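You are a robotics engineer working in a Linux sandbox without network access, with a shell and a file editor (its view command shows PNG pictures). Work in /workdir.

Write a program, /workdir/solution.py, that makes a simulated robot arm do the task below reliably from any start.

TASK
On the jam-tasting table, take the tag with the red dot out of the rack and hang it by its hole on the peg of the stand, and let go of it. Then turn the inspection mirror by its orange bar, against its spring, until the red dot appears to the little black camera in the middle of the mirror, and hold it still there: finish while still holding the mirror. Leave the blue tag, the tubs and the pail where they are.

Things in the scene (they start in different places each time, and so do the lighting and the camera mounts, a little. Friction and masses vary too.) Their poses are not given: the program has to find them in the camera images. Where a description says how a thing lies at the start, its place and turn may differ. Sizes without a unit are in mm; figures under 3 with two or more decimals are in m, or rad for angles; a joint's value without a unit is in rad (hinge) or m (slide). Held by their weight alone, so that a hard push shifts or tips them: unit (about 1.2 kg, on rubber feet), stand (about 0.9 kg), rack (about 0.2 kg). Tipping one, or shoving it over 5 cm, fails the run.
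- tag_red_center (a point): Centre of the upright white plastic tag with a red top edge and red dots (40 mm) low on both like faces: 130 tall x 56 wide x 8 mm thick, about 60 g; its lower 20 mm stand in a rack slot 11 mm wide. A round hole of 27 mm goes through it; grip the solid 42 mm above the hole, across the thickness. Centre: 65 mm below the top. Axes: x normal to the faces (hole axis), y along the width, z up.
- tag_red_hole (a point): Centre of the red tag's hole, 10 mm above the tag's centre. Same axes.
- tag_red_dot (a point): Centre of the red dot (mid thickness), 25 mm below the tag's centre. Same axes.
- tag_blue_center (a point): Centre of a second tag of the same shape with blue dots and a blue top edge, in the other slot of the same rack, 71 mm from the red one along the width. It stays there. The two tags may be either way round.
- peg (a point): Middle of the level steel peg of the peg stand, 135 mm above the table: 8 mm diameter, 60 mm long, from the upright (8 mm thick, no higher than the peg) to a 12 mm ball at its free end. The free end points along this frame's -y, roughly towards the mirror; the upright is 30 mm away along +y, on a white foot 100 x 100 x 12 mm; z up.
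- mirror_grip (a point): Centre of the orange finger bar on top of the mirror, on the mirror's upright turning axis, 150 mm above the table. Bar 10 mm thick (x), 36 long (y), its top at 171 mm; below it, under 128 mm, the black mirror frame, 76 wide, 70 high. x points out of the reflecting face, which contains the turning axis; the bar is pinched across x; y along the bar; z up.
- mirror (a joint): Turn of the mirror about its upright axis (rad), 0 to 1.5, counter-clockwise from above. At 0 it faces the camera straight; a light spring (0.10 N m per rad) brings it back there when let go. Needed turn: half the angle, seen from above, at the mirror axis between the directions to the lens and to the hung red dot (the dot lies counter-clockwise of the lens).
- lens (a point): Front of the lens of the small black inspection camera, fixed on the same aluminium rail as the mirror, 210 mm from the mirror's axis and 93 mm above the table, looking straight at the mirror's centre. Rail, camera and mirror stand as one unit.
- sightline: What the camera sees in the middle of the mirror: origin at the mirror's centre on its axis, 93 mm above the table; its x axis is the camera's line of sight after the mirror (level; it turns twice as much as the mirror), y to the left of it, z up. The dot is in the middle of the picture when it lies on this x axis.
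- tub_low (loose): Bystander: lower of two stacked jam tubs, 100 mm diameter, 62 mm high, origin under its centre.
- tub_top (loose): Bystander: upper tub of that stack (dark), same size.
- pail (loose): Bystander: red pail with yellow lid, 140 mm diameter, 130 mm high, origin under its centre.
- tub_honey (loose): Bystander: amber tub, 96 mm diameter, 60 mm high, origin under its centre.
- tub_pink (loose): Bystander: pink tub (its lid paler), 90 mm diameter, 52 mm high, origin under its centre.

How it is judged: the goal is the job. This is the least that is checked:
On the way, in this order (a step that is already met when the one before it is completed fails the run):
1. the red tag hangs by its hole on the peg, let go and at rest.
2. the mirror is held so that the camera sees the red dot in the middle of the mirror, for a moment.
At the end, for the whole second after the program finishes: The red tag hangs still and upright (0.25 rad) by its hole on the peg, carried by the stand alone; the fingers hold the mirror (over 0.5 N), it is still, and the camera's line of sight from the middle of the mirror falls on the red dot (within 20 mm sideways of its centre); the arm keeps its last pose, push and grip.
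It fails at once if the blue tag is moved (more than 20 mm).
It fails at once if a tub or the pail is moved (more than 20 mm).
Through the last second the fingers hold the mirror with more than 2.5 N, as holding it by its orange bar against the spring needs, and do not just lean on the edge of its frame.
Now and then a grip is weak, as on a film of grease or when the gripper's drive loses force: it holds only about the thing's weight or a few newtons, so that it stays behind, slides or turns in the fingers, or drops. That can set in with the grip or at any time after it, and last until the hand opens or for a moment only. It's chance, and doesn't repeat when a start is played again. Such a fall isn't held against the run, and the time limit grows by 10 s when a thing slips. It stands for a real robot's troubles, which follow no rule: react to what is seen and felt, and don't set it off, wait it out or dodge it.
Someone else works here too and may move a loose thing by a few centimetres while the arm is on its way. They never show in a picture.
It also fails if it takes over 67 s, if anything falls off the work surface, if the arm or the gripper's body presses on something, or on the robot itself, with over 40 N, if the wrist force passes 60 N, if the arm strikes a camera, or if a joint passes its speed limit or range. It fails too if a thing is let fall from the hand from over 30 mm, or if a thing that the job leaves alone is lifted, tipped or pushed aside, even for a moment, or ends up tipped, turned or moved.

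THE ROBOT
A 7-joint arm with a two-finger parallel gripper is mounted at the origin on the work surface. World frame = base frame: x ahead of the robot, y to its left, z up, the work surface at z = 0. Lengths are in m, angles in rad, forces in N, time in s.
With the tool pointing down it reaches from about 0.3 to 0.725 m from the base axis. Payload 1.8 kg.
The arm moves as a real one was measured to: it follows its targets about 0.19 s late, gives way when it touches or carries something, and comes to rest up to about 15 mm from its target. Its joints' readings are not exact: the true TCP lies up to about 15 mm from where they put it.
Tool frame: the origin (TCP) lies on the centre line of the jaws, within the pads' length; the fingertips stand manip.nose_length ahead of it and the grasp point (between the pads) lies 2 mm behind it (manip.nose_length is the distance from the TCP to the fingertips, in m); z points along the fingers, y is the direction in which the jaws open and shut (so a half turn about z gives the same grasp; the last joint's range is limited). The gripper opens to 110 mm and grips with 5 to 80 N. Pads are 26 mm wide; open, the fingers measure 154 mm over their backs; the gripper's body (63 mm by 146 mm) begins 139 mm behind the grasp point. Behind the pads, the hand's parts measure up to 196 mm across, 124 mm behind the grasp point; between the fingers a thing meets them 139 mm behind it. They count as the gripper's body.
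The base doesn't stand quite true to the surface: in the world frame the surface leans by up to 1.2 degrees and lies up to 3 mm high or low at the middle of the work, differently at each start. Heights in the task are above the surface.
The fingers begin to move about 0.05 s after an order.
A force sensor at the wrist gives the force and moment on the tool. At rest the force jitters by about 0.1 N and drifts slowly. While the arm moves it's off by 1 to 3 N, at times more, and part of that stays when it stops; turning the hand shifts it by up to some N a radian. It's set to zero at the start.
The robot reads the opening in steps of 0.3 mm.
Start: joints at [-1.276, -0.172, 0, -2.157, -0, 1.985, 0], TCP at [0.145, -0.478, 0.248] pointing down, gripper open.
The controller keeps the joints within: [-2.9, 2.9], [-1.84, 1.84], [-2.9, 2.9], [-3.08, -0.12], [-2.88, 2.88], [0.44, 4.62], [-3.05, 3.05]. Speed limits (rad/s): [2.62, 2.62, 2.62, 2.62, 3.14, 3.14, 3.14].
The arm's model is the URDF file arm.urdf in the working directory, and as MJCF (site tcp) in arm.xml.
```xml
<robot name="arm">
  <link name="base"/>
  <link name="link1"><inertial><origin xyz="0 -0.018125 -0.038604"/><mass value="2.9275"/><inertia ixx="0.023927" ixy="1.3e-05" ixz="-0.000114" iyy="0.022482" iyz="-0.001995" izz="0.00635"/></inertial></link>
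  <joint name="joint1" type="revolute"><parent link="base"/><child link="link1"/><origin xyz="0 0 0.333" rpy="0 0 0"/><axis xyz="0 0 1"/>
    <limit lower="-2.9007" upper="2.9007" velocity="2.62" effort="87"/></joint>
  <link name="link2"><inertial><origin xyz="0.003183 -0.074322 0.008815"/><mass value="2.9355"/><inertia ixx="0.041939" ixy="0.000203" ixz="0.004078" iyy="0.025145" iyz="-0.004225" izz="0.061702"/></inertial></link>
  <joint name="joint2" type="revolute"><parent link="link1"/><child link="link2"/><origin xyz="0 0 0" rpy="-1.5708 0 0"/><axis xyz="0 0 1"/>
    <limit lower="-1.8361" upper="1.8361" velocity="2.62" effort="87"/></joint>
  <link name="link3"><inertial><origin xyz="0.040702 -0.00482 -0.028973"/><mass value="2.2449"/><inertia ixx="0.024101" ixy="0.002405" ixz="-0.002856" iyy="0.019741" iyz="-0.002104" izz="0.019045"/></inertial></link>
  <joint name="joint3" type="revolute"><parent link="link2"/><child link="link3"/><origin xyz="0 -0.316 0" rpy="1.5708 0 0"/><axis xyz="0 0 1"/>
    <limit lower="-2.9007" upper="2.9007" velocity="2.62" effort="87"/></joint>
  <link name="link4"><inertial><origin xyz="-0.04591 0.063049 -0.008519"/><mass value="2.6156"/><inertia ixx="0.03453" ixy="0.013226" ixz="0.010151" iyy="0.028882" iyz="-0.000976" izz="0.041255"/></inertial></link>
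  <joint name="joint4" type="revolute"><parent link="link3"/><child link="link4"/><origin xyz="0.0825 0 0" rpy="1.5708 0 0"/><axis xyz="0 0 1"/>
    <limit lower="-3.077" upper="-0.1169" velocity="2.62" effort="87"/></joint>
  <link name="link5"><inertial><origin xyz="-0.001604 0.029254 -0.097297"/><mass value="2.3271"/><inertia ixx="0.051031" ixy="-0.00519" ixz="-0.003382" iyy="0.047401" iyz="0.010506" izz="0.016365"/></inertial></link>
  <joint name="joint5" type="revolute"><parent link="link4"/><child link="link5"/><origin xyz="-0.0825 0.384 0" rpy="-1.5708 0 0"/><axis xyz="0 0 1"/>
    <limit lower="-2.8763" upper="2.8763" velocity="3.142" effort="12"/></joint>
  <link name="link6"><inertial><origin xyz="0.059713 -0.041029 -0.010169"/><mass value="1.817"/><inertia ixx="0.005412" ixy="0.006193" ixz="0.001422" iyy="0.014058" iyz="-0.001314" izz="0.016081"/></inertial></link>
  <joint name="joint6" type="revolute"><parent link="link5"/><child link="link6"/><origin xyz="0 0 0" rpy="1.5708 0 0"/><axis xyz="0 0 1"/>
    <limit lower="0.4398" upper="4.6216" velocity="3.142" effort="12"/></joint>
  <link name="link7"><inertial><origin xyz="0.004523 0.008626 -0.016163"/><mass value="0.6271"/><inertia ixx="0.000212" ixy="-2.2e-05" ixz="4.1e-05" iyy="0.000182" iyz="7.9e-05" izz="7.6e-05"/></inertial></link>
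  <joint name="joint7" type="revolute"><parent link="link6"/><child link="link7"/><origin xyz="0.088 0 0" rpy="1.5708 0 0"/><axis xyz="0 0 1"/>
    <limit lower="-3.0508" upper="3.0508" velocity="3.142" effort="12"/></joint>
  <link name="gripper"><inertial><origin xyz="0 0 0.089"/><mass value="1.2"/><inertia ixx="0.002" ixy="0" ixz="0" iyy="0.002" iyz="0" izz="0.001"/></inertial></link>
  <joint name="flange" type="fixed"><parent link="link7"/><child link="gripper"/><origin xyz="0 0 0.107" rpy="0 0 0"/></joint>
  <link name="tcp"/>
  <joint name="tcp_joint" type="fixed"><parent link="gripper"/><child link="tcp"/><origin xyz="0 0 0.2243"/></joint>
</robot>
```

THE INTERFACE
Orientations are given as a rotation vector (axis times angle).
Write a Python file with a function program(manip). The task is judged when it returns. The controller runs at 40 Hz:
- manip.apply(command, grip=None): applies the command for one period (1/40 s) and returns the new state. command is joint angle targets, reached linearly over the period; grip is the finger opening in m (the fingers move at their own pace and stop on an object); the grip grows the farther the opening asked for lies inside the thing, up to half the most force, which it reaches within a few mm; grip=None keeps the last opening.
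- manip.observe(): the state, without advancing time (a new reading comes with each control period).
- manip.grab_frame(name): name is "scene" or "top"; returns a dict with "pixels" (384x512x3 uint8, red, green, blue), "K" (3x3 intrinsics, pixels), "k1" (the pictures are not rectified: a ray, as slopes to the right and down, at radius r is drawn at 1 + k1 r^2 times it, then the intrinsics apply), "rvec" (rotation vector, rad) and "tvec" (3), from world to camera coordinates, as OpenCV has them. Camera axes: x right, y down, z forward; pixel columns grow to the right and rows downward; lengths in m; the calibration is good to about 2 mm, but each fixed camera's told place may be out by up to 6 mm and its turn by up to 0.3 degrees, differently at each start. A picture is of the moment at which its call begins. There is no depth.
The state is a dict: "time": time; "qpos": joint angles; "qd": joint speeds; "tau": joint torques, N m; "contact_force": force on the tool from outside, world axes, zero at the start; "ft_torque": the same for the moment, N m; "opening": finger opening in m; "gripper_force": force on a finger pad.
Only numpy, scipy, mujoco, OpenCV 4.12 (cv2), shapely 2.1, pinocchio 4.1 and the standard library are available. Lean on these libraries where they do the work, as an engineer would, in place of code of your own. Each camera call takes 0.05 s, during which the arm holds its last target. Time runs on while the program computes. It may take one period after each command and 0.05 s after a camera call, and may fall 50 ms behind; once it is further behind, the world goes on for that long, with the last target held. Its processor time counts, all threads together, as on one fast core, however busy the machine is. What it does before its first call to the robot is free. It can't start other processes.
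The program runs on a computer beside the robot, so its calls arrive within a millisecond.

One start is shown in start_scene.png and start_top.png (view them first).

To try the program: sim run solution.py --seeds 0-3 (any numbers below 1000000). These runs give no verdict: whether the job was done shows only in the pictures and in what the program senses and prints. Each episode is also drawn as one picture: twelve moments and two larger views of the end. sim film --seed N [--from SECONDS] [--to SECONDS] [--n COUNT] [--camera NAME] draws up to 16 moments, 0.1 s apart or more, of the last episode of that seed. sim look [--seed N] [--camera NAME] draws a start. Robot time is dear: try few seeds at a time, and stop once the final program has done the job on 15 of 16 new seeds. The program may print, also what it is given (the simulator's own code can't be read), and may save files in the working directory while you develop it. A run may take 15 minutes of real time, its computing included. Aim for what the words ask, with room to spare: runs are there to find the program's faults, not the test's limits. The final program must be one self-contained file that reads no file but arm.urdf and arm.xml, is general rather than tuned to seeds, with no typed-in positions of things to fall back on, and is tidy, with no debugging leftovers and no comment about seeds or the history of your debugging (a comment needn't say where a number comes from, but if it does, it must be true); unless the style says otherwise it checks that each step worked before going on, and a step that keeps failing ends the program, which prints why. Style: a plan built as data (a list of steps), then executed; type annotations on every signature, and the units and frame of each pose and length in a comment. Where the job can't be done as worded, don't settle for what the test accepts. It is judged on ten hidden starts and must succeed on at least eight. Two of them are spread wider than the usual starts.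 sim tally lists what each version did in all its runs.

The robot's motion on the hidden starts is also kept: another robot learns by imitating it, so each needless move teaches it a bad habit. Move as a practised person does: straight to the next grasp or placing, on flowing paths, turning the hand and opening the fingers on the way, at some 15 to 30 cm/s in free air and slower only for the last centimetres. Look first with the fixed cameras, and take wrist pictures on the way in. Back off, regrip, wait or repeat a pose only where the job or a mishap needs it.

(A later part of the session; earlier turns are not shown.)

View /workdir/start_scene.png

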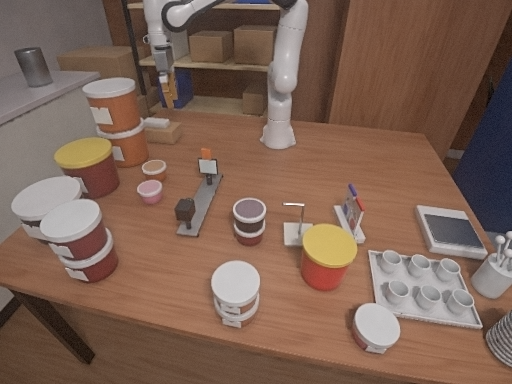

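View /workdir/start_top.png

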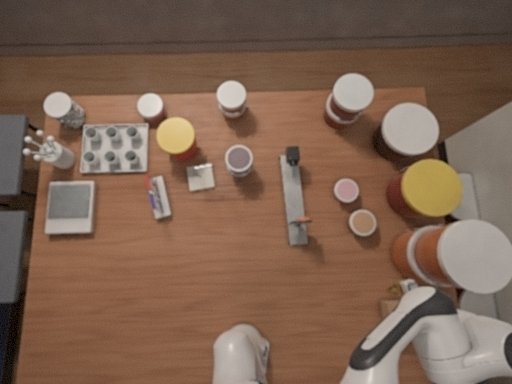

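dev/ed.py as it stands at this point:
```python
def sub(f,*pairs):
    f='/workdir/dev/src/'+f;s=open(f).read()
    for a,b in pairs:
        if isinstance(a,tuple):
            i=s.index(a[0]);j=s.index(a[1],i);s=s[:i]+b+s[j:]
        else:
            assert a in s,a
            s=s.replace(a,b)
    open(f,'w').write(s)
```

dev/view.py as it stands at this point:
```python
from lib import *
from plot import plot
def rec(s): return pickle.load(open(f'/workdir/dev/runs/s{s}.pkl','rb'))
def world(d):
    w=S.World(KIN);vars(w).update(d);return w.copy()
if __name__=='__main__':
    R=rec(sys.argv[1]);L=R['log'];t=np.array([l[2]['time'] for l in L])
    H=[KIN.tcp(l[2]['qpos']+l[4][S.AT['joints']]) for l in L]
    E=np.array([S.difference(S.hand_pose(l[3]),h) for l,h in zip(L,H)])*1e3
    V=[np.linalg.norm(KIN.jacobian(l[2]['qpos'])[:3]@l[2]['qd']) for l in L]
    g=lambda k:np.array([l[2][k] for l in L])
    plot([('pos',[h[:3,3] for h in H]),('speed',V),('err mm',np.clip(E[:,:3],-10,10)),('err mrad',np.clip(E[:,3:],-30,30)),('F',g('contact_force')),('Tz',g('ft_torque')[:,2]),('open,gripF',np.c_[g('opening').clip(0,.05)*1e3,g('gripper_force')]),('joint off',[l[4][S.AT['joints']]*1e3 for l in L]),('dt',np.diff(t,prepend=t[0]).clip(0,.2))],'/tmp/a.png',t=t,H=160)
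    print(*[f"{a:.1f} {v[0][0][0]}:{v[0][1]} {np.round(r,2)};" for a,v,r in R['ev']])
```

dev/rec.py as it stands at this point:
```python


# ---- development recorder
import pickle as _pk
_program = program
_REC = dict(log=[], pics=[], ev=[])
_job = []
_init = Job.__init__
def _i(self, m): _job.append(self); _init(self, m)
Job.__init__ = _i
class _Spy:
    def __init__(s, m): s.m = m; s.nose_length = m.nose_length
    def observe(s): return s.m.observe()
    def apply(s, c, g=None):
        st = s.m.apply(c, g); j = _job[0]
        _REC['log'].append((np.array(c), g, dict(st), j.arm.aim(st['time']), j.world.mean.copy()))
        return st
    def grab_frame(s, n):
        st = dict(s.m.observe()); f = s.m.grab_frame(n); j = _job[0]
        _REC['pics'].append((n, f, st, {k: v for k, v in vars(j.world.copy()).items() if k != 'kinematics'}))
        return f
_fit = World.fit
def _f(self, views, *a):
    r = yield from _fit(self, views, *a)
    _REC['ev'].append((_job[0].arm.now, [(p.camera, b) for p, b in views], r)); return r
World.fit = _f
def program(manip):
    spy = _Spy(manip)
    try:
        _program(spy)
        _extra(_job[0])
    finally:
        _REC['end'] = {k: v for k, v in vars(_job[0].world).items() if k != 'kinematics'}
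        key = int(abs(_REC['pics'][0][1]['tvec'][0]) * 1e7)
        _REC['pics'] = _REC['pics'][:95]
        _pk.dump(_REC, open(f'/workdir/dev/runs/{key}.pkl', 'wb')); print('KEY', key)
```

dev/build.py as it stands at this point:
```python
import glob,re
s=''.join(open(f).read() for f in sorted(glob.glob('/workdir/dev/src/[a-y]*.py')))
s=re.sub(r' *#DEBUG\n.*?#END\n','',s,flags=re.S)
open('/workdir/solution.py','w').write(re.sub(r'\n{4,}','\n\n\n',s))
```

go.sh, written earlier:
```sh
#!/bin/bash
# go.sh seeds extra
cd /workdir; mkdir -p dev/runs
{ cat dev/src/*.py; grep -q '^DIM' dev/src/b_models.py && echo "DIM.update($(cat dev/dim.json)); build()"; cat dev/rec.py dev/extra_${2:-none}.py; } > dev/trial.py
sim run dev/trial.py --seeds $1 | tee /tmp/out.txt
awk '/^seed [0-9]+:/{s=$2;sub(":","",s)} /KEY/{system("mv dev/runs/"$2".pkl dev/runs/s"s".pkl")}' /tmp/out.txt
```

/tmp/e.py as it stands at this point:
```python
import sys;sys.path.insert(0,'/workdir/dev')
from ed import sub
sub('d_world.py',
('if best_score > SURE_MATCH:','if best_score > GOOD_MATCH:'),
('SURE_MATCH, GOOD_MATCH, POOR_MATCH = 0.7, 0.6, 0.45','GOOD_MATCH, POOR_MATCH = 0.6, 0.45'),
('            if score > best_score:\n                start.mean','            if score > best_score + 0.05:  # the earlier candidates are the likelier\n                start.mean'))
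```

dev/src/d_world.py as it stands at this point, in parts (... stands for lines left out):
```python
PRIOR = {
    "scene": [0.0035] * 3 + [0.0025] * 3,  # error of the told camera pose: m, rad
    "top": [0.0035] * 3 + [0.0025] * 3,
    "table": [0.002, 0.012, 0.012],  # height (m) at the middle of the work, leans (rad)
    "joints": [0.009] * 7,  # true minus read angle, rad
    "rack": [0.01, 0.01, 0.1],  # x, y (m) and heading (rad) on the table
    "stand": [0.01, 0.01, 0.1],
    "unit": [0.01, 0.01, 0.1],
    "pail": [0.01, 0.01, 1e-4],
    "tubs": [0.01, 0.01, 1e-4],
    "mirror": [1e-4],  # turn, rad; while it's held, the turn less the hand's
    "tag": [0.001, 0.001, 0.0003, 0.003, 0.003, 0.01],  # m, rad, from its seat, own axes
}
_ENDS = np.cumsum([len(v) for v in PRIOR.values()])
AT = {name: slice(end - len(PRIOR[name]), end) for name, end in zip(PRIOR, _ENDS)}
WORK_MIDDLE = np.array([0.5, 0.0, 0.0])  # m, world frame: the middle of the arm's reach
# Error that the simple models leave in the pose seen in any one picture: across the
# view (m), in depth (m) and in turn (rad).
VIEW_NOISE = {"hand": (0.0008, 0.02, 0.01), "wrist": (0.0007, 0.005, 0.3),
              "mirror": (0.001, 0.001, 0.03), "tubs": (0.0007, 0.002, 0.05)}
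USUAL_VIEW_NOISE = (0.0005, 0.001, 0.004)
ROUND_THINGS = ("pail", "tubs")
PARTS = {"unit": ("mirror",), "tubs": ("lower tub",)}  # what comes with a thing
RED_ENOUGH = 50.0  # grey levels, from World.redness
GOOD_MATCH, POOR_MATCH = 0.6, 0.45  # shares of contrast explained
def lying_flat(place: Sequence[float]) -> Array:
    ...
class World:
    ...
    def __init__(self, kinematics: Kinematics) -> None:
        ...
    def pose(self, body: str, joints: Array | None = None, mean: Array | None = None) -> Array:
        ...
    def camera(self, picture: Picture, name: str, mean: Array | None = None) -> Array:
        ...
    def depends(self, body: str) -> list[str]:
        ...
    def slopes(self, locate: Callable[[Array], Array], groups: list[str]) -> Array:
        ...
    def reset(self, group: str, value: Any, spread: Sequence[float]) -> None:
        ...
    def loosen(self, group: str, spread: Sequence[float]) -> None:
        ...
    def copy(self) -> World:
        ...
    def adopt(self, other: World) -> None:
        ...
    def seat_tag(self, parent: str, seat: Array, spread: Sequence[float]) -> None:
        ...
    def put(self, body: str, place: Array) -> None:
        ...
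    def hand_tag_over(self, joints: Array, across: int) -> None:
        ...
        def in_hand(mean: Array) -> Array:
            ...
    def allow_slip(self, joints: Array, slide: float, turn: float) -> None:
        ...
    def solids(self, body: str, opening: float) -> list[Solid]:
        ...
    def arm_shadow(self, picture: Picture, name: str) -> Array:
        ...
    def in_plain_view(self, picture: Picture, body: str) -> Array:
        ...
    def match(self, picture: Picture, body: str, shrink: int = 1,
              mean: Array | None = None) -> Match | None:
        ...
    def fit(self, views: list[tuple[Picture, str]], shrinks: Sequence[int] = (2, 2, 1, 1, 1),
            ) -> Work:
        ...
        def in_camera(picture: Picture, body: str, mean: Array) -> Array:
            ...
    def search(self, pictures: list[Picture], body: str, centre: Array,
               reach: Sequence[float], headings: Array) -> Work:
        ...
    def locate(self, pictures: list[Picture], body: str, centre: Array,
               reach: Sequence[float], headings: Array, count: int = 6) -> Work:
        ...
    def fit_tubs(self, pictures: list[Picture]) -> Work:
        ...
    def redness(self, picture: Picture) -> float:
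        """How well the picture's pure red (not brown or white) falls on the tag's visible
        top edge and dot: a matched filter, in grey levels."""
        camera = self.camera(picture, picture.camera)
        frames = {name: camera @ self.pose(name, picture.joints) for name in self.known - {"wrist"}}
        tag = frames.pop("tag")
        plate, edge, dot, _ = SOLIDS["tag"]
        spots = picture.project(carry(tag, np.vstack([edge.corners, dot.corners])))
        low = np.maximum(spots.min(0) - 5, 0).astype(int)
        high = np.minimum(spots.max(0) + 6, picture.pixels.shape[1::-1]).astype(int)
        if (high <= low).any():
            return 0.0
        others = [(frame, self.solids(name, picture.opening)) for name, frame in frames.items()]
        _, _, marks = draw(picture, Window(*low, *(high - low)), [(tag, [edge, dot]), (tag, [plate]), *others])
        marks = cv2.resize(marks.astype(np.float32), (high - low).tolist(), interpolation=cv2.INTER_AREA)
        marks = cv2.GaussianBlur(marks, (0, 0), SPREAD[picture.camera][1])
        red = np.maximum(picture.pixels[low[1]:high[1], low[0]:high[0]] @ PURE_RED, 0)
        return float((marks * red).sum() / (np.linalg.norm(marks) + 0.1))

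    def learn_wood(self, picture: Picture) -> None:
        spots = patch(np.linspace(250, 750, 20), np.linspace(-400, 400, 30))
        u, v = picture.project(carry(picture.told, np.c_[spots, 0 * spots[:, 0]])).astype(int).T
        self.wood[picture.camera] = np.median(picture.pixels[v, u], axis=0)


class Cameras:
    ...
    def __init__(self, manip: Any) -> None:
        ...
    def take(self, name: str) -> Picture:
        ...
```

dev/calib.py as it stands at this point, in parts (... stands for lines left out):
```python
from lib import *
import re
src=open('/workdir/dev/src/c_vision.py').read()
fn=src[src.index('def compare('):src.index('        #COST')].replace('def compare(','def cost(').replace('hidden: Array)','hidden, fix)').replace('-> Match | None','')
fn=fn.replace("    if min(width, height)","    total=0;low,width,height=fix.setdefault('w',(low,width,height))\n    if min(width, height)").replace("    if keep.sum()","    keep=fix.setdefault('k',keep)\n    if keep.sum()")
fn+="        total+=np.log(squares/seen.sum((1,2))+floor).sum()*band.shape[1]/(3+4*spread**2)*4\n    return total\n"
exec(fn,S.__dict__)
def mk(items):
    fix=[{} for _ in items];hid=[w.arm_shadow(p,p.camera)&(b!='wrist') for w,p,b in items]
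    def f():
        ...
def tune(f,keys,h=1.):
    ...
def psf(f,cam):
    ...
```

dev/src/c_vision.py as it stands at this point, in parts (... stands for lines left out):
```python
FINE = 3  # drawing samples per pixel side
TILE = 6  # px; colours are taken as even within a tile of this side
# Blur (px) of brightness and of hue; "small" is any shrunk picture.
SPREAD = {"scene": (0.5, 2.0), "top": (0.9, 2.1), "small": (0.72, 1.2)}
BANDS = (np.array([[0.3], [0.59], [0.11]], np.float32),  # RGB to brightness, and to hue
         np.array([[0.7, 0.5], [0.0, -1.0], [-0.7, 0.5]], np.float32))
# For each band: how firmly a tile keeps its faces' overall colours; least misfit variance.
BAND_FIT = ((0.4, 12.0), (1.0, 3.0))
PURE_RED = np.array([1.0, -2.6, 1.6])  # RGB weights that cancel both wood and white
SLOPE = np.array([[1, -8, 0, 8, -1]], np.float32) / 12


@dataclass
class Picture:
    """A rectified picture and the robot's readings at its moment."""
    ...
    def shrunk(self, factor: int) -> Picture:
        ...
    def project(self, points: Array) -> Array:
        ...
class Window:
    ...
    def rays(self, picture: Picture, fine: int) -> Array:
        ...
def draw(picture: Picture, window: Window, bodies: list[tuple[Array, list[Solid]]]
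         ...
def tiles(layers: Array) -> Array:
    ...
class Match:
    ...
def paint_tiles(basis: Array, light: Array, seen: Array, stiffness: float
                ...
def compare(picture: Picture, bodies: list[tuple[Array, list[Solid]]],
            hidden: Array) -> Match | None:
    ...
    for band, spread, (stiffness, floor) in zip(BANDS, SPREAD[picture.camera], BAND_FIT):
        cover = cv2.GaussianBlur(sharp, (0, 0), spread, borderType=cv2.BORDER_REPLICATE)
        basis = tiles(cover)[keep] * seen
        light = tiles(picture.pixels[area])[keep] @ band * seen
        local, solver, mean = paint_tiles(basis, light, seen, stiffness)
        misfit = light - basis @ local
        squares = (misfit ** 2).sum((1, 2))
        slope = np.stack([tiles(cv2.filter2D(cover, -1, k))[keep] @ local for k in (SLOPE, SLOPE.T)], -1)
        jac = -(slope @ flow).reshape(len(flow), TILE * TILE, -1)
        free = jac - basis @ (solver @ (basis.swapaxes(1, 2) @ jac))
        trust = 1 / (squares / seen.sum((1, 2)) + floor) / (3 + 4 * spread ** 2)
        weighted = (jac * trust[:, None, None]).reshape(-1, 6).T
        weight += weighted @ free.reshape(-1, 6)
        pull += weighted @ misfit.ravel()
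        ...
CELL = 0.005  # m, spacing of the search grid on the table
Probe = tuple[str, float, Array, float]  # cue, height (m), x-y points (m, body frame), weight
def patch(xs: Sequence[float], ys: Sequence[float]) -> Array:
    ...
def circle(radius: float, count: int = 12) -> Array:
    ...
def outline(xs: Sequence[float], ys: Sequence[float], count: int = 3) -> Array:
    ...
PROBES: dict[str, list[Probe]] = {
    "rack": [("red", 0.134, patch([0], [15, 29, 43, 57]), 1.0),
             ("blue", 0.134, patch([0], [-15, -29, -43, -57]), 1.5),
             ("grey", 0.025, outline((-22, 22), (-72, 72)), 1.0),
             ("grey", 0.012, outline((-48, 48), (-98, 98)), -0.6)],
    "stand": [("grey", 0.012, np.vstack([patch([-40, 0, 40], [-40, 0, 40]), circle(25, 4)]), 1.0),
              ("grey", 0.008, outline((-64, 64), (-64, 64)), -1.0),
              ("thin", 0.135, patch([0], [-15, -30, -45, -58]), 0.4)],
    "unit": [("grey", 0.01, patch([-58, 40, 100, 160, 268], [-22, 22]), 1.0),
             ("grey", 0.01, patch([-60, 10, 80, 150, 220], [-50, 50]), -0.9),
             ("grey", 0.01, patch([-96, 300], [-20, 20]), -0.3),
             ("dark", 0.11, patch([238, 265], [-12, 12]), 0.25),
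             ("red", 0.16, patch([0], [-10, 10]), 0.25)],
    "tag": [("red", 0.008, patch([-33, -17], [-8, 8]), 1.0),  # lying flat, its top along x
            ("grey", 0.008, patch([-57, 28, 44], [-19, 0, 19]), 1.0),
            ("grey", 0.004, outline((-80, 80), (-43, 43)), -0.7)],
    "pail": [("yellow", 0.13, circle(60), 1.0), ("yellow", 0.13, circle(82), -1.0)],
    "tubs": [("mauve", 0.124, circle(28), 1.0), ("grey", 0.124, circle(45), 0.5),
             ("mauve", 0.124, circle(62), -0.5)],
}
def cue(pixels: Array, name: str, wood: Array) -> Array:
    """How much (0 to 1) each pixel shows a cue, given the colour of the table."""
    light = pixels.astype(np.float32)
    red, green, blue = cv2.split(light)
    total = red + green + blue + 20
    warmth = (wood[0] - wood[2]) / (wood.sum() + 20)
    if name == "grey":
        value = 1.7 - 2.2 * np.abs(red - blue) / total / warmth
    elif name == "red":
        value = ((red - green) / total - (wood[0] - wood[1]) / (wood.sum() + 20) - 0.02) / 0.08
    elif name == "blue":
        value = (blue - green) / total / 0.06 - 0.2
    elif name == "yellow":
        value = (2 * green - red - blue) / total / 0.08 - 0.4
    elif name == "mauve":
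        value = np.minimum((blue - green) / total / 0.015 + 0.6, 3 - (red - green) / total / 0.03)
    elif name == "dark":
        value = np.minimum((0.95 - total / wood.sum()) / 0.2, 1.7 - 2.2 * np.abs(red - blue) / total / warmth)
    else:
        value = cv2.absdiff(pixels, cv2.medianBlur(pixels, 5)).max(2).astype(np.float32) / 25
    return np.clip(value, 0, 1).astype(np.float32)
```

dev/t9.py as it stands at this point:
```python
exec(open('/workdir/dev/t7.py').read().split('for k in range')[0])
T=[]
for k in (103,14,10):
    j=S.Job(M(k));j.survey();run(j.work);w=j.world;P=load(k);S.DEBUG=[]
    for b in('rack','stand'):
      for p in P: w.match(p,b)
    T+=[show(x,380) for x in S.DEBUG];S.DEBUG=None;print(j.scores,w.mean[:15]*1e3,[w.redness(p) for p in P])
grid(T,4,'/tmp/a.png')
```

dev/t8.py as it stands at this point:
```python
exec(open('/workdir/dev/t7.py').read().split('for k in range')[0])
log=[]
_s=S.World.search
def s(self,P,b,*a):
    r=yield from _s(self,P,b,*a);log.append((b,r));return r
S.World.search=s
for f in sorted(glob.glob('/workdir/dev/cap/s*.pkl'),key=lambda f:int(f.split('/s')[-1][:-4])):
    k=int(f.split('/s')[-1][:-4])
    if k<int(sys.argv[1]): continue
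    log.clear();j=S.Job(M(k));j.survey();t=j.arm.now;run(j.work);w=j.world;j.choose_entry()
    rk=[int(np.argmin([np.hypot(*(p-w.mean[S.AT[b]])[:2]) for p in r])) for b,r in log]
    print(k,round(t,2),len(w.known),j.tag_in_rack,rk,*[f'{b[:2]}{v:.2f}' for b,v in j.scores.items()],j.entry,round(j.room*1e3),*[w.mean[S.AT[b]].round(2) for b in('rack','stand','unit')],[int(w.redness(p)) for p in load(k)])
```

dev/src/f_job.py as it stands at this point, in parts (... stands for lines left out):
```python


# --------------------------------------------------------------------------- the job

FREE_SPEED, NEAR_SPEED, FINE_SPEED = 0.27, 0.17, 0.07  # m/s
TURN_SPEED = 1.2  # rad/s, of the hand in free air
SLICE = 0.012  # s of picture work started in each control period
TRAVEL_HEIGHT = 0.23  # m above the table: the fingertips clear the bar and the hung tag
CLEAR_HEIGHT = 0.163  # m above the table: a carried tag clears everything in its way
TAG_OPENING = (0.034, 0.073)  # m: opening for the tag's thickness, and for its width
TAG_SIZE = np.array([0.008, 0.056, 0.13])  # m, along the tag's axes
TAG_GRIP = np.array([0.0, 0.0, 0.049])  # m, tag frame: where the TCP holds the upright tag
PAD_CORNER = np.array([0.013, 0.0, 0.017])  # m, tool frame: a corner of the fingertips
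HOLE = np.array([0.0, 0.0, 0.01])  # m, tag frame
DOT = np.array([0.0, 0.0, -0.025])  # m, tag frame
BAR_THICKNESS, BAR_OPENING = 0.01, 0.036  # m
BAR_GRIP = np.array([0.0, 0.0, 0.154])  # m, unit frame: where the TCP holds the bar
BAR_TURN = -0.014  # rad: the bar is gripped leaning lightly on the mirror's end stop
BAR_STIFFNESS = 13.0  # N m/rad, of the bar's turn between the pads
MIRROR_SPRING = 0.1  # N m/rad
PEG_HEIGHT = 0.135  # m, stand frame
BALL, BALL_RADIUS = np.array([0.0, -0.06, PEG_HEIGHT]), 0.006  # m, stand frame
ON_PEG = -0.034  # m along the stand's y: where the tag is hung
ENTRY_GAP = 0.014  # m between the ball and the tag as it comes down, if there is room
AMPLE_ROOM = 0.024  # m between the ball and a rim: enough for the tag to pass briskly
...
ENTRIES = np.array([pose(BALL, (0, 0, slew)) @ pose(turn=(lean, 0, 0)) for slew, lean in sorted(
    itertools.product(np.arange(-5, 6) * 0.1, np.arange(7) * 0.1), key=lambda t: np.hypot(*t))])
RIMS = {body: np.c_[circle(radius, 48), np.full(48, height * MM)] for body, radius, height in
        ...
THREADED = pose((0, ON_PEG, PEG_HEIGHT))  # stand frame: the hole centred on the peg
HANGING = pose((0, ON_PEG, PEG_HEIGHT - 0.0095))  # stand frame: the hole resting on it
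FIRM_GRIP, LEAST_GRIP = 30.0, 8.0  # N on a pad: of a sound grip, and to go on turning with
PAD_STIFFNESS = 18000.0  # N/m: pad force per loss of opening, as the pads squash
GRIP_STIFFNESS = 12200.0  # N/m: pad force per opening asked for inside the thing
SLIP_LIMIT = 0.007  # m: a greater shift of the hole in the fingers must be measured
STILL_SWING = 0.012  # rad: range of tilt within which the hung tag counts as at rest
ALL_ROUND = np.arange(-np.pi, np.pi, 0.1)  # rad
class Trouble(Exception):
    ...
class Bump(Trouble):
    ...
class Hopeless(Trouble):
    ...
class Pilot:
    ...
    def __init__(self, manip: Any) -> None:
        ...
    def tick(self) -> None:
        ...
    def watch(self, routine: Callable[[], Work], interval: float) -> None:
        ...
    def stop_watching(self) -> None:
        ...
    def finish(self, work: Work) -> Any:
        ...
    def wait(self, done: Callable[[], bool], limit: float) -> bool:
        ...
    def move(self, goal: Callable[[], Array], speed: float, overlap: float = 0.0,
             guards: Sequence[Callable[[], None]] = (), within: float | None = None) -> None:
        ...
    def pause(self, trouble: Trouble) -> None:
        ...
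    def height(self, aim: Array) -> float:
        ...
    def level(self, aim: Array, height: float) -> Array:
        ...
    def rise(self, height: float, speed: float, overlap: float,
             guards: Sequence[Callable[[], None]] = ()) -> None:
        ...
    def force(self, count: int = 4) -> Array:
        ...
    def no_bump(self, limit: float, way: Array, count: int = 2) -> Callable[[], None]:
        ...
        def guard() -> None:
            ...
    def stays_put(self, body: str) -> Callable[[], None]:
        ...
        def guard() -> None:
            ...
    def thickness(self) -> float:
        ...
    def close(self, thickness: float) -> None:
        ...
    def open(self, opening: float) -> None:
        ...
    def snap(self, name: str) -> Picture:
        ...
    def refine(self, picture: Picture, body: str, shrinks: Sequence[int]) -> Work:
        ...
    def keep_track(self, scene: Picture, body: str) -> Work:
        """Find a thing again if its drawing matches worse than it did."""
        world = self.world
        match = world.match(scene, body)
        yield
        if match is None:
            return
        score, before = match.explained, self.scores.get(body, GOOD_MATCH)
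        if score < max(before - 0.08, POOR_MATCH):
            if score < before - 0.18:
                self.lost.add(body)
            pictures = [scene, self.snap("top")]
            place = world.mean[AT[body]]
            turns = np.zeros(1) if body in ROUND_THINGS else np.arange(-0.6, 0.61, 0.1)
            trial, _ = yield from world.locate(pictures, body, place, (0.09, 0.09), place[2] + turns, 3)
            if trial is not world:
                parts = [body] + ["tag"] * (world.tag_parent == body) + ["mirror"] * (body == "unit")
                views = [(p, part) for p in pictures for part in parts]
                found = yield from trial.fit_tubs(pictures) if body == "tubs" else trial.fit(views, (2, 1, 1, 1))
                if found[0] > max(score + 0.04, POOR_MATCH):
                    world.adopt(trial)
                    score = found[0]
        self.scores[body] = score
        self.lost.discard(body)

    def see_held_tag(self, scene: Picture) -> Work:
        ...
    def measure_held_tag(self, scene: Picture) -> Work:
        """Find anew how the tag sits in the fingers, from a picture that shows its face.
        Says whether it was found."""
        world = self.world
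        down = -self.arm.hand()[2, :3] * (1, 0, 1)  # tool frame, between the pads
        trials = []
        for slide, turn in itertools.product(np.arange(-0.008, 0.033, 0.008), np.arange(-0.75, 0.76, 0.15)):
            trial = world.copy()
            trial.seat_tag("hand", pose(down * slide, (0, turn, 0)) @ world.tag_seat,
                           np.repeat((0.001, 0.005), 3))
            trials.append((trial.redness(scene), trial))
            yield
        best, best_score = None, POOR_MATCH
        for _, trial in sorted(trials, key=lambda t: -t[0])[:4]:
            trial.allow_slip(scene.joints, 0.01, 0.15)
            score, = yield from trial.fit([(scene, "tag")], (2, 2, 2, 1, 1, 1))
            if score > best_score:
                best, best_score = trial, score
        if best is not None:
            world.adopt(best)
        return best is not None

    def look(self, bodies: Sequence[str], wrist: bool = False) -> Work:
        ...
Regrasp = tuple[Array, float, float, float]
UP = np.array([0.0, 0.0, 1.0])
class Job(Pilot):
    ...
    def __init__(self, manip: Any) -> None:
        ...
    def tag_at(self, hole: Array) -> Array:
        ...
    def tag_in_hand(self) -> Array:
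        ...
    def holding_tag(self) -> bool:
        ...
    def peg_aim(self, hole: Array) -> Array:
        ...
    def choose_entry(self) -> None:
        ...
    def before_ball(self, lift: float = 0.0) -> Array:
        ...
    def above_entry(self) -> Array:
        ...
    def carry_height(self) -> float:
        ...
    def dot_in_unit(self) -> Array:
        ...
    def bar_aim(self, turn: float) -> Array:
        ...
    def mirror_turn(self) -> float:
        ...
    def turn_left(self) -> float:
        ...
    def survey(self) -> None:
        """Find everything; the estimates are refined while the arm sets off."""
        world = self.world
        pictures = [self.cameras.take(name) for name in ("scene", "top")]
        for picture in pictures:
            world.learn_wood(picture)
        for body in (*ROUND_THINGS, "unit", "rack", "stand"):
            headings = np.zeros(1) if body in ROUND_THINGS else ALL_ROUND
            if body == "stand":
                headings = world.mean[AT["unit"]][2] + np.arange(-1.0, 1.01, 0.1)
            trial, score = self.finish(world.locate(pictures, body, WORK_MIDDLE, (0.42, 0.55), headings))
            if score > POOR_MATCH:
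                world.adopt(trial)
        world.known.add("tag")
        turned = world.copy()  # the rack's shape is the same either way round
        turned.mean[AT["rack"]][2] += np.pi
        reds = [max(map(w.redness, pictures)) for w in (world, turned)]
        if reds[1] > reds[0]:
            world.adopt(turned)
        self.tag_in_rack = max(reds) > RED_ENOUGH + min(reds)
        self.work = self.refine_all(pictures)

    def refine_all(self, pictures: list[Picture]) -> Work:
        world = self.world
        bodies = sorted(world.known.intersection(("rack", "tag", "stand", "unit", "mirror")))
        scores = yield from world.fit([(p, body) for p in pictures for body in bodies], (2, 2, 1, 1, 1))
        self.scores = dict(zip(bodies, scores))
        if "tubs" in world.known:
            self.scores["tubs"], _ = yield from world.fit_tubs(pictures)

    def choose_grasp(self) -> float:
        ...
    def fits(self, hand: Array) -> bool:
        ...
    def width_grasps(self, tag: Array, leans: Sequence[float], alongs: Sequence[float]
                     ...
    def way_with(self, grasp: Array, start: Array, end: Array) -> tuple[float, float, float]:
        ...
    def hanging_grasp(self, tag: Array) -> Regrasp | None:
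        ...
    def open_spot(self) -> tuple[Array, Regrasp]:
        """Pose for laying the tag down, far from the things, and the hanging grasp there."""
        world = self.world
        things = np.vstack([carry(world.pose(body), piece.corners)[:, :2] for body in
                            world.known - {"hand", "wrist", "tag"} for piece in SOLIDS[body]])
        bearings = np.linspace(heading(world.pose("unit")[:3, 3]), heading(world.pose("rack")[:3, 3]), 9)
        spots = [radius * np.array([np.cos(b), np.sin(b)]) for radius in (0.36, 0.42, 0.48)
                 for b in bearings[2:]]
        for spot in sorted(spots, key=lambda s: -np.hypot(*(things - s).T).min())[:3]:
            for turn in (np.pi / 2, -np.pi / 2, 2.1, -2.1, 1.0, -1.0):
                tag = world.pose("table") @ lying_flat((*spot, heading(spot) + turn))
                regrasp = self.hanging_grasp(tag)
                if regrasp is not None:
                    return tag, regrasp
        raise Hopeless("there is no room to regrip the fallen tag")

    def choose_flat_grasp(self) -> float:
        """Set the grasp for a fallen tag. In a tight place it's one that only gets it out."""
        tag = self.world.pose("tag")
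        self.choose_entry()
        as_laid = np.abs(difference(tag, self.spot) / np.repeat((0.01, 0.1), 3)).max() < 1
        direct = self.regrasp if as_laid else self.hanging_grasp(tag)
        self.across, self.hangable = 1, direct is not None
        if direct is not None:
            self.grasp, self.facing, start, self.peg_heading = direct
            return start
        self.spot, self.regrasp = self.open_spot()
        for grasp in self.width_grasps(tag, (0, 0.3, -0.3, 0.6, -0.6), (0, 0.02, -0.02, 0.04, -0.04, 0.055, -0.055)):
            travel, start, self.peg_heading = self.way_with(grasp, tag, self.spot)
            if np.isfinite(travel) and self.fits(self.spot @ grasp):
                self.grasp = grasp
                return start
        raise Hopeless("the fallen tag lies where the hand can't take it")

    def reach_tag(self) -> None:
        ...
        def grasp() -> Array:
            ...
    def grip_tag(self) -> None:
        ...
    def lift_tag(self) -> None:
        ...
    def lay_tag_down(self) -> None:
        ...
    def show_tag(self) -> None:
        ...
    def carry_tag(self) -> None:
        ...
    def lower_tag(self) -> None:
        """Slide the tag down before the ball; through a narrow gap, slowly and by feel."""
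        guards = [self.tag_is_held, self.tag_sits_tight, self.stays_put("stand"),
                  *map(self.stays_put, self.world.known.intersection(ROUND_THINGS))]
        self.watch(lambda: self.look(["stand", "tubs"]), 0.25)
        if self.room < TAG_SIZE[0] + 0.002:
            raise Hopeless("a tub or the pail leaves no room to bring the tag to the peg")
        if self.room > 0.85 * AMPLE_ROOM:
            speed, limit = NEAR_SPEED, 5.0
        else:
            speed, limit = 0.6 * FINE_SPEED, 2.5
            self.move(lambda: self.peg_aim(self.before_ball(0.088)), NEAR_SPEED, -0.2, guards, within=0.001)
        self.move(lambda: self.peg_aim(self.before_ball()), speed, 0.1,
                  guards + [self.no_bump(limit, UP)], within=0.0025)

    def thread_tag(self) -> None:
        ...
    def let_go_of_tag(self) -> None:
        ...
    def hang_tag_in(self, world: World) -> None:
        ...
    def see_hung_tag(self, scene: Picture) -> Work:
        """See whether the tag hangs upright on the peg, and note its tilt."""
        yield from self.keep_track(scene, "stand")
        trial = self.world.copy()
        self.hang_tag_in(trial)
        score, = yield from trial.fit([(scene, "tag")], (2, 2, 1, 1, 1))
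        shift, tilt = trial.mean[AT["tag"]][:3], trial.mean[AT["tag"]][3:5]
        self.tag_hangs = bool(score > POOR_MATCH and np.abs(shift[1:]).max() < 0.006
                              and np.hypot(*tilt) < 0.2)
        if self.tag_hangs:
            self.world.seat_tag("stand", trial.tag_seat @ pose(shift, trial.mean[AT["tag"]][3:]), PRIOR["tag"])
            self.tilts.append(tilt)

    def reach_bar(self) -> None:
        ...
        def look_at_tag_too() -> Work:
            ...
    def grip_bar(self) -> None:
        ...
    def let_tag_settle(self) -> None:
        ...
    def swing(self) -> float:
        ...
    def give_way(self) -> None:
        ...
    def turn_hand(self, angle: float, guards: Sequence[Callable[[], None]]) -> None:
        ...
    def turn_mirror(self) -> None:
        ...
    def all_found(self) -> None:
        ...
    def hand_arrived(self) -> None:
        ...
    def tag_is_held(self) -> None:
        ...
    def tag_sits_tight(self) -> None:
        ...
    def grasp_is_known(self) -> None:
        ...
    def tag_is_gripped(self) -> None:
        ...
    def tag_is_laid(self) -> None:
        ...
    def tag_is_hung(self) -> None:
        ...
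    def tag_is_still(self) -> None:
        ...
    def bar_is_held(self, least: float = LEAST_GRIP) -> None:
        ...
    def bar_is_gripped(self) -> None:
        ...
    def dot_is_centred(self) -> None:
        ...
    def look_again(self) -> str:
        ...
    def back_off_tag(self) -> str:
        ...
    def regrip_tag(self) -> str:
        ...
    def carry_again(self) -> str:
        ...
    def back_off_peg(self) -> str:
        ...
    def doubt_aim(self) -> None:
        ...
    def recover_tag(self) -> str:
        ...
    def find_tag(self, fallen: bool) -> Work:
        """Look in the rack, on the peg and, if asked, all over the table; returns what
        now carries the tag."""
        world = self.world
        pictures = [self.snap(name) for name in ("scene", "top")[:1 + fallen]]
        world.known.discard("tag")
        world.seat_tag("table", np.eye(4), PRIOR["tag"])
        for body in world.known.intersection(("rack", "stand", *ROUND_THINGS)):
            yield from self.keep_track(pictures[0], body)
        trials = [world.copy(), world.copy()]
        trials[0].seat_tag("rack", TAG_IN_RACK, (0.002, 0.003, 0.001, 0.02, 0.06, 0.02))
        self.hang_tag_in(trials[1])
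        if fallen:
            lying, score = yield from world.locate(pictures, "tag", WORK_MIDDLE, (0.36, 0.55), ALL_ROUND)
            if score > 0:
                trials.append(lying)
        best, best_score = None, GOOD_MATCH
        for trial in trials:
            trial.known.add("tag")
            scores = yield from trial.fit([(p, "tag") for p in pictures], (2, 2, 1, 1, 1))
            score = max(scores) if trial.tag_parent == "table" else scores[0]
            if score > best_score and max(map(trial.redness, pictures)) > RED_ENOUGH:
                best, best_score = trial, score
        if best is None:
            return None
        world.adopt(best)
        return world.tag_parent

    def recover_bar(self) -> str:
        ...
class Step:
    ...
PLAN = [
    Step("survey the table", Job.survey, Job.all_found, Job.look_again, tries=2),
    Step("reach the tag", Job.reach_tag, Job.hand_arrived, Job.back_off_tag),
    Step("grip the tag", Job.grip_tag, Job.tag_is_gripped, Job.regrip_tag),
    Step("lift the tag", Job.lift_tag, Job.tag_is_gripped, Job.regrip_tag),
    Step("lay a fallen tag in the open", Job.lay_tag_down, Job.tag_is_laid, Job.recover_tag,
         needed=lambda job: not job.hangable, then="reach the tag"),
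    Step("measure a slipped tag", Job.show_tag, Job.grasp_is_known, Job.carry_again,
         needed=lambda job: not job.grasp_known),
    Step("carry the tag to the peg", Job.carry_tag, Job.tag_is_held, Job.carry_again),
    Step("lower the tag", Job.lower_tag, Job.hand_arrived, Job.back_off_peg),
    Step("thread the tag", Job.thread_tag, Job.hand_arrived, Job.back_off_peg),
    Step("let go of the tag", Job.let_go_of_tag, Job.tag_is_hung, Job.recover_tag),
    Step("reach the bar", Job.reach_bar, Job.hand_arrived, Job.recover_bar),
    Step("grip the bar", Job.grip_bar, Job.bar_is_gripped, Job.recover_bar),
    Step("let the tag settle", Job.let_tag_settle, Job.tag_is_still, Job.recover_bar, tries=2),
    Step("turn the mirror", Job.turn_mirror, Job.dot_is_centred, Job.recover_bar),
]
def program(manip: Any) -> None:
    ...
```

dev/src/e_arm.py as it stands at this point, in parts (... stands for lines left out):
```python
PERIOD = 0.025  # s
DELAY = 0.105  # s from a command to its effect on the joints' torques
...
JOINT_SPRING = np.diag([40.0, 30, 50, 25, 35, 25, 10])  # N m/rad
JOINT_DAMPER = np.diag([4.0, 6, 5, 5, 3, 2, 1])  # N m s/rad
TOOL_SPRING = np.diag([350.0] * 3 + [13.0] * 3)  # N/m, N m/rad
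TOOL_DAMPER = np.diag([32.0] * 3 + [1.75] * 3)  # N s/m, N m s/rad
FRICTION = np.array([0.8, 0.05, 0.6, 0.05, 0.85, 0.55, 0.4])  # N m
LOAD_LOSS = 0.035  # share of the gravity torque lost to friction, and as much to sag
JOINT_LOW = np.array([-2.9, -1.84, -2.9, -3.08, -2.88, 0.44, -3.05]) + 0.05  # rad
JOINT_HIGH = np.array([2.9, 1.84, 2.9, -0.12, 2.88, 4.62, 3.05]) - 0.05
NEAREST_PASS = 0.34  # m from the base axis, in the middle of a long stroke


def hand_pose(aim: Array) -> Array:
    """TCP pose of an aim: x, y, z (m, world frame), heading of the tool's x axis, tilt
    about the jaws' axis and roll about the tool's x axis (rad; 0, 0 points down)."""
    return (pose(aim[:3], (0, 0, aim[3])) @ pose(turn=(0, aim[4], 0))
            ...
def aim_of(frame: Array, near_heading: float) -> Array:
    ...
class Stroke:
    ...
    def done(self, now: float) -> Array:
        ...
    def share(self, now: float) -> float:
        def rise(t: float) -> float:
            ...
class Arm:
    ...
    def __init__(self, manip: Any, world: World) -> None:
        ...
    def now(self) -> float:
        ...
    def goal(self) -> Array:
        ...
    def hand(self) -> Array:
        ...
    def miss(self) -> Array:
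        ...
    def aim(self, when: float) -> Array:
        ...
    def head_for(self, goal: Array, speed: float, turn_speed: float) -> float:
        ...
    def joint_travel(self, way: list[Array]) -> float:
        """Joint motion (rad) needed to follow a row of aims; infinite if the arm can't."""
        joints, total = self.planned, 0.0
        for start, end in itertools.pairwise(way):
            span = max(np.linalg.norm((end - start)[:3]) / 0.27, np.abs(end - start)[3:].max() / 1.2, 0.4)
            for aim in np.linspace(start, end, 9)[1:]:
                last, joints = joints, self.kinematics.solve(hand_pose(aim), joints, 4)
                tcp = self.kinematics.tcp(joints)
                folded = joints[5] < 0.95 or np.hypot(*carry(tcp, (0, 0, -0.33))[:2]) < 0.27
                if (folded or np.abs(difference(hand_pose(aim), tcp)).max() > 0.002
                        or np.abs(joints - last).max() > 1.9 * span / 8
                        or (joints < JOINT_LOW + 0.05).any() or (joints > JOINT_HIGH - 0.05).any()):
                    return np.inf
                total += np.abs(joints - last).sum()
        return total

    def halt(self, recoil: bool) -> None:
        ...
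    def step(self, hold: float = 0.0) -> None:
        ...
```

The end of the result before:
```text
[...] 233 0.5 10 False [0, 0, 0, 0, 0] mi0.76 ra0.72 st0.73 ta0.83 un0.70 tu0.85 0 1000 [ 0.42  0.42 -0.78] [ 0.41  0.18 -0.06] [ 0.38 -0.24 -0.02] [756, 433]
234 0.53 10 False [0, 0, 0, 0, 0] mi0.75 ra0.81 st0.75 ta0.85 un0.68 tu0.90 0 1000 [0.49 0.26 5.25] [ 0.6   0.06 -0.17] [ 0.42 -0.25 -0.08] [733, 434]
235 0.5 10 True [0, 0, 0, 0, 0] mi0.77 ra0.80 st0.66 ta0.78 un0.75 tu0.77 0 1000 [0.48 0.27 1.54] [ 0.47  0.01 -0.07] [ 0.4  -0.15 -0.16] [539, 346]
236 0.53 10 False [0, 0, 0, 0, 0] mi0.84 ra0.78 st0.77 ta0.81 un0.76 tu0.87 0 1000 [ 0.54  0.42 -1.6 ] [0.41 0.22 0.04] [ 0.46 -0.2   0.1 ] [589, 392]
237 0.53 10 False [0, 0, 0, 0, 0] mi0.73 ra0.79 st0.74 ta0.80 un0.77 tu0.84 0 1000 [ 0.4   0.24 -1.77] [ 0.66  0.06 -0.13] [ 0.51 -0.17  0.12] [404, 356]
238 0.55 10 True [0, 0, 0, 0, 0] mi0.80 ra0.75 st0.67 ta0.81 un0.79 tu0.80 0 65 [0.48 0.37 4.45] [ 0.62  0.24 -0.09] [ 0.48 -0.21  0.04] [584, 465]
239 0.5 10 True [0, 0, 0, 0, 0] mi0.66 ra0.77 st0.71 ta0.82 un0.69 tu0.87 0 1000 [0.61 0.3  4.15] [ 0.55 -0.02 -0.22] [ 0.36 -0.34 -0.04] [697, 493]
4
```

```bash
cd /workdir/dev; cat > /tmp/e.py <<'E'
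import sys;sys.path.insert(0,'/workdir/dev')
from ed import sub
sub('d_world.py',
(('        _, _, marks = draw(picture, Window(*low','    def learn_wood'),'''        window = Window(*low.tolist(), *(high - low).tolist())
        marks = draw(picture, window, [(tag, [edge, dot]), (tag, [plate]), *others])[2].astype(np.float32)
        marks = cv2.resize(marks, (window.width, window.height), interpolation=cv2.INTER_AREA)
        marks = cv2.GaussianBlur(marks, (0, 0), SPREAD[picture.camera][1])
        red = (picture.pixels[low[1]:high[1], low[0]:high[0]] @ PURE_RED).min(-1).clip(0)
        return float((marks * red).sum() / (np.linalg.norm(marks) + 0.1))

'''),('(not brown or white)','(not brown, white or blue)'))
sub('c_vision.py',('PURE_RED = np.array([1.0, -2.6, 1.6])  # RGB weights that cancel both wood and white','''# RGB weights: the first set cancels both wood and white, the second rules out blue.
PURE_RED = np.array([[1.0, -2.6, 1.6], [2.0, 0.0, -2.0]]).T'''))
E
python /tmp/e.py; cat > t9.py <<'E'
exec(open('/workdir/dev/t7.py').read().split('for k in range')[0])
from multiprocessing import Pool
B=("mirror","rack","stand","tag","unit")
def one(k):
    j=S.Job(M(k));j.survey();w=j.world;P=load(k);V=[(p,b) for p in P for b in B]
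    t=w.copy();t.mean[S.AT['rack']][2]+=np.pi
    red=(j.tag_in_rack,max(map(w.redness,P)),max(map(t.redness,P)),w.mean[S.AT['rack']][2]);o=[];ms=[]
    for sh in((2,2,1,1,1),(4,2,2,1,1),(4,4,2,2,1,1),(2,2,2,2,1,1,1),(3,3,2,2,1,1),(4,4,4,2,2,2,1,1,1,1)):
        t=w.copy();o.append(run(t.fit(V,sh)));ms.append(np.r_[(t.camera(P[0],'scene')@t.pose('tag'))[:3,3],(t.camera(P[0],'scene')@t.pose('stand'))[:3,3]])
    return red,o,ms
K=sorted(int(f.split('/s')[-1][:-4]) for f in glob.glob('/workdir/dev/cap/s*.pkl'))
R=Pool(4).map(one,K)
r=np.array([x[0] for x in R]);print(r[:,0].all(),r[:,1].min(),r[:,2].max(),(r[:,3]>3.2).sum())
O=np.array([x[1] for x in R]);print(O.mean(0));print(O.min(0));best=O.mean(2).max(1)
for v in range(O.shape[1]):
    d=best-O[:,v].mean(1);print(v,[(K[i],round(float(d[i]),3)) for i in np.argsort(-d)[:6]])
Ms=np.array([x[2] for x in R]);D=np.abs(Ms-Ms[np.arange(len(K)),O.mean(2).argmax(1)][:,None])*1e3;print(np.sort(D.max(2),0)[-6:].T)
E
OMP_NUM_THREADS=1 python t9.py
```

```text
True 268.57690737432864 280.1913760445232 0
[[0.762 0.775 0.723 0.789 0.74  0.851 0.786 0.813 0.79  0.82 ]
 [0.763 0.775 0.725 0.792 0.743 0.854 0.787 0.813 0.789 0.82 ]
 [0.763 0.777 0.724 0.794 0.743 0.855 0.788 0.813 0.789 0.821]
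 [0.765 0.779 0.724 0.793 0.741 0.851 0.789 0.814 0.792 0.821]
 [0.764 0.777 0.723 0.792 0.743 0.853 0.789 0.812 0.791 0.821]
 [0.763 0.781 0.724 0.795 0.742 0.85  0.789 0.815 0.795 0.82 ]]
[[0.667 0.485 0.556 0.508 0.624 0.761 0.678 0.645 0.66  0.754]
 [0.676 0.609 0.573 0.632 0.622 0.714 0.699 0.709 0.699 0.761]
 [0.679 0.661 0.568 0.632 0.627 0.756 0.719 0.709 0.701 0.757]
 [0.667 0.633 0.553 0.63  0.616 0.712 0.708 0.708 0.708 0.749]
 [0.644 0.61  0.579 0.608 0.624 0.713 0.714 0.708 0.703 0.76 ]
 [0.638 0.664 0.556 0.63  0.615 0.736 0.691 0.708 0.708 0.751]]
0 [(103, 0.062), (40, 0.033), (0, 0.021), (10, 0.021), (26, 0.016), (20, 0.012)]
1 [(103, 0.033), (0, 0.019), (40, 0.018), (37, 0.013), (10, 0.012), (203, 0.011)]
2 [(203, 0.019), (28, 0.014), (0, 0.014), (3, 0.012), (20, 0.011), (231, 0.011)]
3 [(103, 0.017), (10, 0.013), (20, 0.013), (19, 0.012), (228, 0.01), (234, 0.009)]
4 [(103, 0.034), (37, 0.023), (0, 0.018), (28, 0.015), (226, 0.011), (237, 0.01)]
5 [(226, 0.012), (1, 0.012), (103, 0.012), (237, 0.009), (214, 0.009), (32, 0.009)]
[[5.213 5.413 6.095 7.25  7.509 8.556]
 [1.837 1.925 2.051 2.068 2.391 3.882]
 [1.408 1.448 1.52  1.592 1.826 1.984]
 [1.367 1.527 2.055 2.061 2.242 2.386]
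 [1.328 1.336 1.53  1.583 1.953 2.261]
 [1.591 1.602 1.62  1.626 1.764 3.167]]
```

```bash
cd /workdir/dev; cat > /tmp/e.py <<'E'
import sys;sys.path.insert(0,'/workdir/dev')
from ed import sub
sub('f_job.py',('reds = [max(map(w.redness','reds = [sum(map(w.redness'),
('''        scores = yield from world.fit([(p, body) for p in pictures for body in bodies], (2, 2, 1, 1, 1))
''','''        views = [(picture, body) for picture in pictures for body in bodies]
        scores = yield from world.fit(views, (4, 4, 2, 2, 2, 1, 1))
'''),
('''                found = yield from trial.fit_tubs(pictures) if body == "tubs" else trial.fit(views, (2, 1, 1, 1))
''','''                found = yield from (trial.fit_tubs(pictures) if body == "tubs"
                                    else trial.fit(views, (2, 2, 1, 1)))
'''),
('''        for slide, turn in itertools.product(np.arange(-0.008, 0.033, 0.008), np.arange(-0.75, 0.76, 0.15)):''',
'''        for slide, turn in itertools.product(np.arange(-1, 5) * 0.008, np.arange(-5, 6) * 0.15):'''),
('''            trial, score = self.finish(world.locate(pictures, body, WORK_MIDDLE, (0.42, 0.55), headings))''',
'''            trial, score = self.finish(world.locate(pictures, body, WORK_MIDDLE, WORK_REACH, headings))'''),
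('world.locate(pictures, "tag", WORK_MIDDLE, (0.36, 0.55), ALL_ROUND)','world.locate(pictures, "tag", WORK_MIDDLE, WORK_REACH, ALL_ROUND)'),
('''        bearings = np.linspace(heading(world.pose("unit")[:3, 3]), heading(world.pose("rack")[:3, 3]), 9)''',
'''        bearings = np.linspace(*(heading(world.pose(body)[:3, 3]) for body in ("unit", "rack")), 9)'''),
('''        for grasp in self.width_grasps(tag, (0, 0.3, -0.3, 0.6, -0.6), (0, 0.02, -0.02, 0.04, -0.04, 0.055, -0.055)):''',
'''        alongs = (0, 0.02, -0.02, 0.04, -0.04, 0.055, -0.055)
        for grasp in self.width_grasps(tag, (0, 0.3, -0.3, 0.6, -0.6), alongs):'''),
('''NEAR_SPEED, -0.2, guards, within=0.001)''','''NEAR_SPEED, -0.2, guards,
                      within=0.001)'''),
('''            self.world.seat_tag("stand", trial.tag_seat @ pose(shift, trial.mean[AT["tag"]][3:]), PRIOR["tag"])
''','''            self.world.seat_tag("stand", trial.tag_seat @ pose(shift, turn), PRIOR["tag"])
'''),
('''        shift, tilt = trial.mean[AT["tag"]][:3], trial.mean[AT["tag"]][3:5]
''','''        shift, turn = trial.mean[AT["tag"]].reshape(2, 3)
'''),('np.hypot(*tilt) < 0.2','np.hypot(*turn[:2]) < 0.2'),('self.tilts.append(tilt)','self.tilts.append(turn[:2])'),
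)
sub('d_world.py',("# Error that the simple","WORK_REACH = (0.42, 0.55)  # m along x and y from there: where things are searched for\n# Error that the simple"))
sub('e_arm.py',('''            span = max(np.linalg.norm((end - start)[:3]) / 0.27, np.abs(end - start)[3:].max() / 1.2, 0.4)
''','''            change = np.abs(end - start)
            span = max(np.linalg.norm(change[:3]) / FREE_SPEED, change[3:].max() / TURN_SPEED, 0.4)
'''),('NEAREST_PASS =','FREE_SPEED, NEAR_SPEED, FINE_SPEED = 0.27, 0.17, 0.07  # m/s\nTURN_SPEED = 1.2  # rad/s, of the hand in free air\nNEAREST_PASS ='))
sub('f_job.py',('FREE_SPEED, NEAR_SPEED, FINE_SPEED = 0.27, 0.17, 0.07  # m/s\nTURN_SPEED = 1.2  # rad/s, of the hand in free air\n',''))
sub('c_vision.py',('''        slope = np.stack([tiles(cv2.filter2D(cover, -1, k))[keep] @ local for k in (SLOPE, SLOPE.T)], -1)''',
'''        slope = np.stack([tiles(cv2.filter2D(cover, -1, kernel))[keep] @ local
                          for kernel in (SLOPE, SLOPE.T)], -1)'''),
('''    if name == "grey":
        value = 1.7 - 2.2 * np.abs(red - blue) / total / warmth
''','''    if name in ("grey", "dark"):
        value = 1.7 - 2.2 * np.abs(red - blue) / total / warmth
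        if name == "dark":
            value = np.minimum(value, (0.95 - total / wood.sum()) / 0.2)
'''),(('    elif name == "dark":','    else:\n        value = cv2.absdiff'),''))
E
python /tmp/e.py; cat > t9.py <<'E'
exec(open('/workdir/dev/t7.py').read().split('for k in range')[0])
from multiprocessing import Pool
from view import rec,world
def one(k):
    j=S.Job(M(k));j.survey();w=j.world;P=load(k)
    t=w.copy();t.mean[S.AT['rack']][2]+=np.pi;a=sum(map(w.redness,P))-sum(map(t.redness,P));t0=time.time();run(j.work)
    return j.tag_in_rack,len(w.known),a,time.time()-t0,*j.scores.values()
K=sorted(int(f.split('/s')[-1][:-4]) for f in glob.glob('/workdir/dev/cap/s*.pkl'))
R=np.array(Pool(4).map(one,K));print(np.sort(R,0)[:4],R.mean(0))
for s in(100,101,102,2,30,32,34):
    r=rec(s);n,f,st,wd=[p for p in r['pics'] if p[0]=='scene'][-1];print(s,world(wd).tag_parent,world(wd).redness(pic(n,f,st)))
E
OMP_NUM_THREADS=1 python t9.py; cd ..; python dev/build.py; python dev/lint.py
```

```text
[[  1.     10.    293.826   0.308   0.667   0.667   0.569   0.629   0.617   0.608]
 [  1.     10.    313.355   0.311   0.685   0.696   0.584   0.687   0.65    0.632]
 [  1.     10.    320.428   0.313   0.692   0.698   0.634   0.691   0.655   0.635]
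 [  1.     10.    339.685   0.315   0.698   0.704   0.658   0.695   0.661   0.658]] [  1.     10.    613.264   0.341   0.765   0.779   0.724   0.796   0.742   0.831]
100 stand 468.89409986406434
101 stand 416.4708878834966
102 stand 304.1585127353392
2 stand 639.1976723397959
30 stand 606.2314997394752
32 stand 441.1640524099863
34 stand 491.67101041636477
long 789 106 marks = draw(picture, window, [(tag, [edge, dot]), (tag, [plate]), *ot
unused program
import annotations
unusedvar search {'total', 'count', '_'}
{'__file__'}
set()
```

```bash
cd /workdir; cat > /tmp/e.py <<'E'
import sys;sys.path.insert(0,'/workdir/dev')
from ed import sub
sub('d_world.py',('''*others])[2].astype(np.float32)
        marks = cv2.resize(marks, (window.width, window.height), interpolation=cv2.INTER_AREA)''','''*others])[2]
        marks = cv2.resize(marks.astype(np.float32), (window.width, window.height),
                           interpolation=cv2.INTER_AREA)'''))
E
python /tmp/e.py; dev/go.sh 8,9,103 | grep -v drawn; dev/go.sh 10,5 d1
```

```text
seed 8: ran (17.12 s)
  peaks (forces smoothed over 0.04 s; joint_speed as a share of its limit): {'wrist_N': 4.84, 'joint_speed': 0.32}; upsets: ['stand was moved 16 mm at 8.1 s']
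  printed:
    8.3 s, lower the tag: the stand was moved
    Done at 15.8 s: the tag hangs and the mirror is held on its dot
    KEY 1572278
seed 9: ran (23.05 s)
  peaks (forces smoothed over 0.04 s; joint_speed as a share of its limit): {'wrist_N': 5.31, 'joint_speed': 0.51}; upsets: ['stand was moved 22 mm at 8.0 s']
  printed:
    8.2 s, lower the tag: the stand was moved
    9.9 s, lower the tag: the tag seems to have slipped in the fingers
    Done at 21.8 s: the tag hangs and the mirror is held on its dot
    KEY 1431326
seed 103: ran (19.17 s, 0.05 s of it while the program computed)
  peaks (forces smoothed over 0.04 s; joint_speed as a share of its limit): {'wrist_N': 5.39, 'joint_speed': 0.36}; upsets: ['stand was moved 18 mm at 9.2 s']
  printed:
    9.5 s, lower the tag: the stand was moved
    Done at 17.8 s: the tag hangs and the mirror is held on its dot
    KEY 1359343
3 run
seed 10: ran (27.1 s)
  peaks (forces smoothed over 0.04 s; joint_speed as a share of its limit): {'wrist_N': 3.47, 'joint_speed': 0.5}
  printed:
    7.7 s, carry the tag to the peg: the tag isn't between the fingers
    Done at 25.8 s: the tag hangs and the mirror is held on its dot
    KEY 1447172
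seed 5: ran (18.75 s)
  peaks (forces smoothed over 0.04 s; joint_speed as a share of its limit): {'wrist_N': 5.95, 'joint_speed': 0.37}
  printed:
    5.6 s, lift the tag: the grip on the tag is weak
    Done at 17.4 s: the tag hangs and the mirror is held on its dot
    KEY 1622279
seed 5 drawn, picture: /workdir/pics/film_122_5.png
seed 10 drawn, picture: /workdir/pics/film_122_10.png
2 run
```

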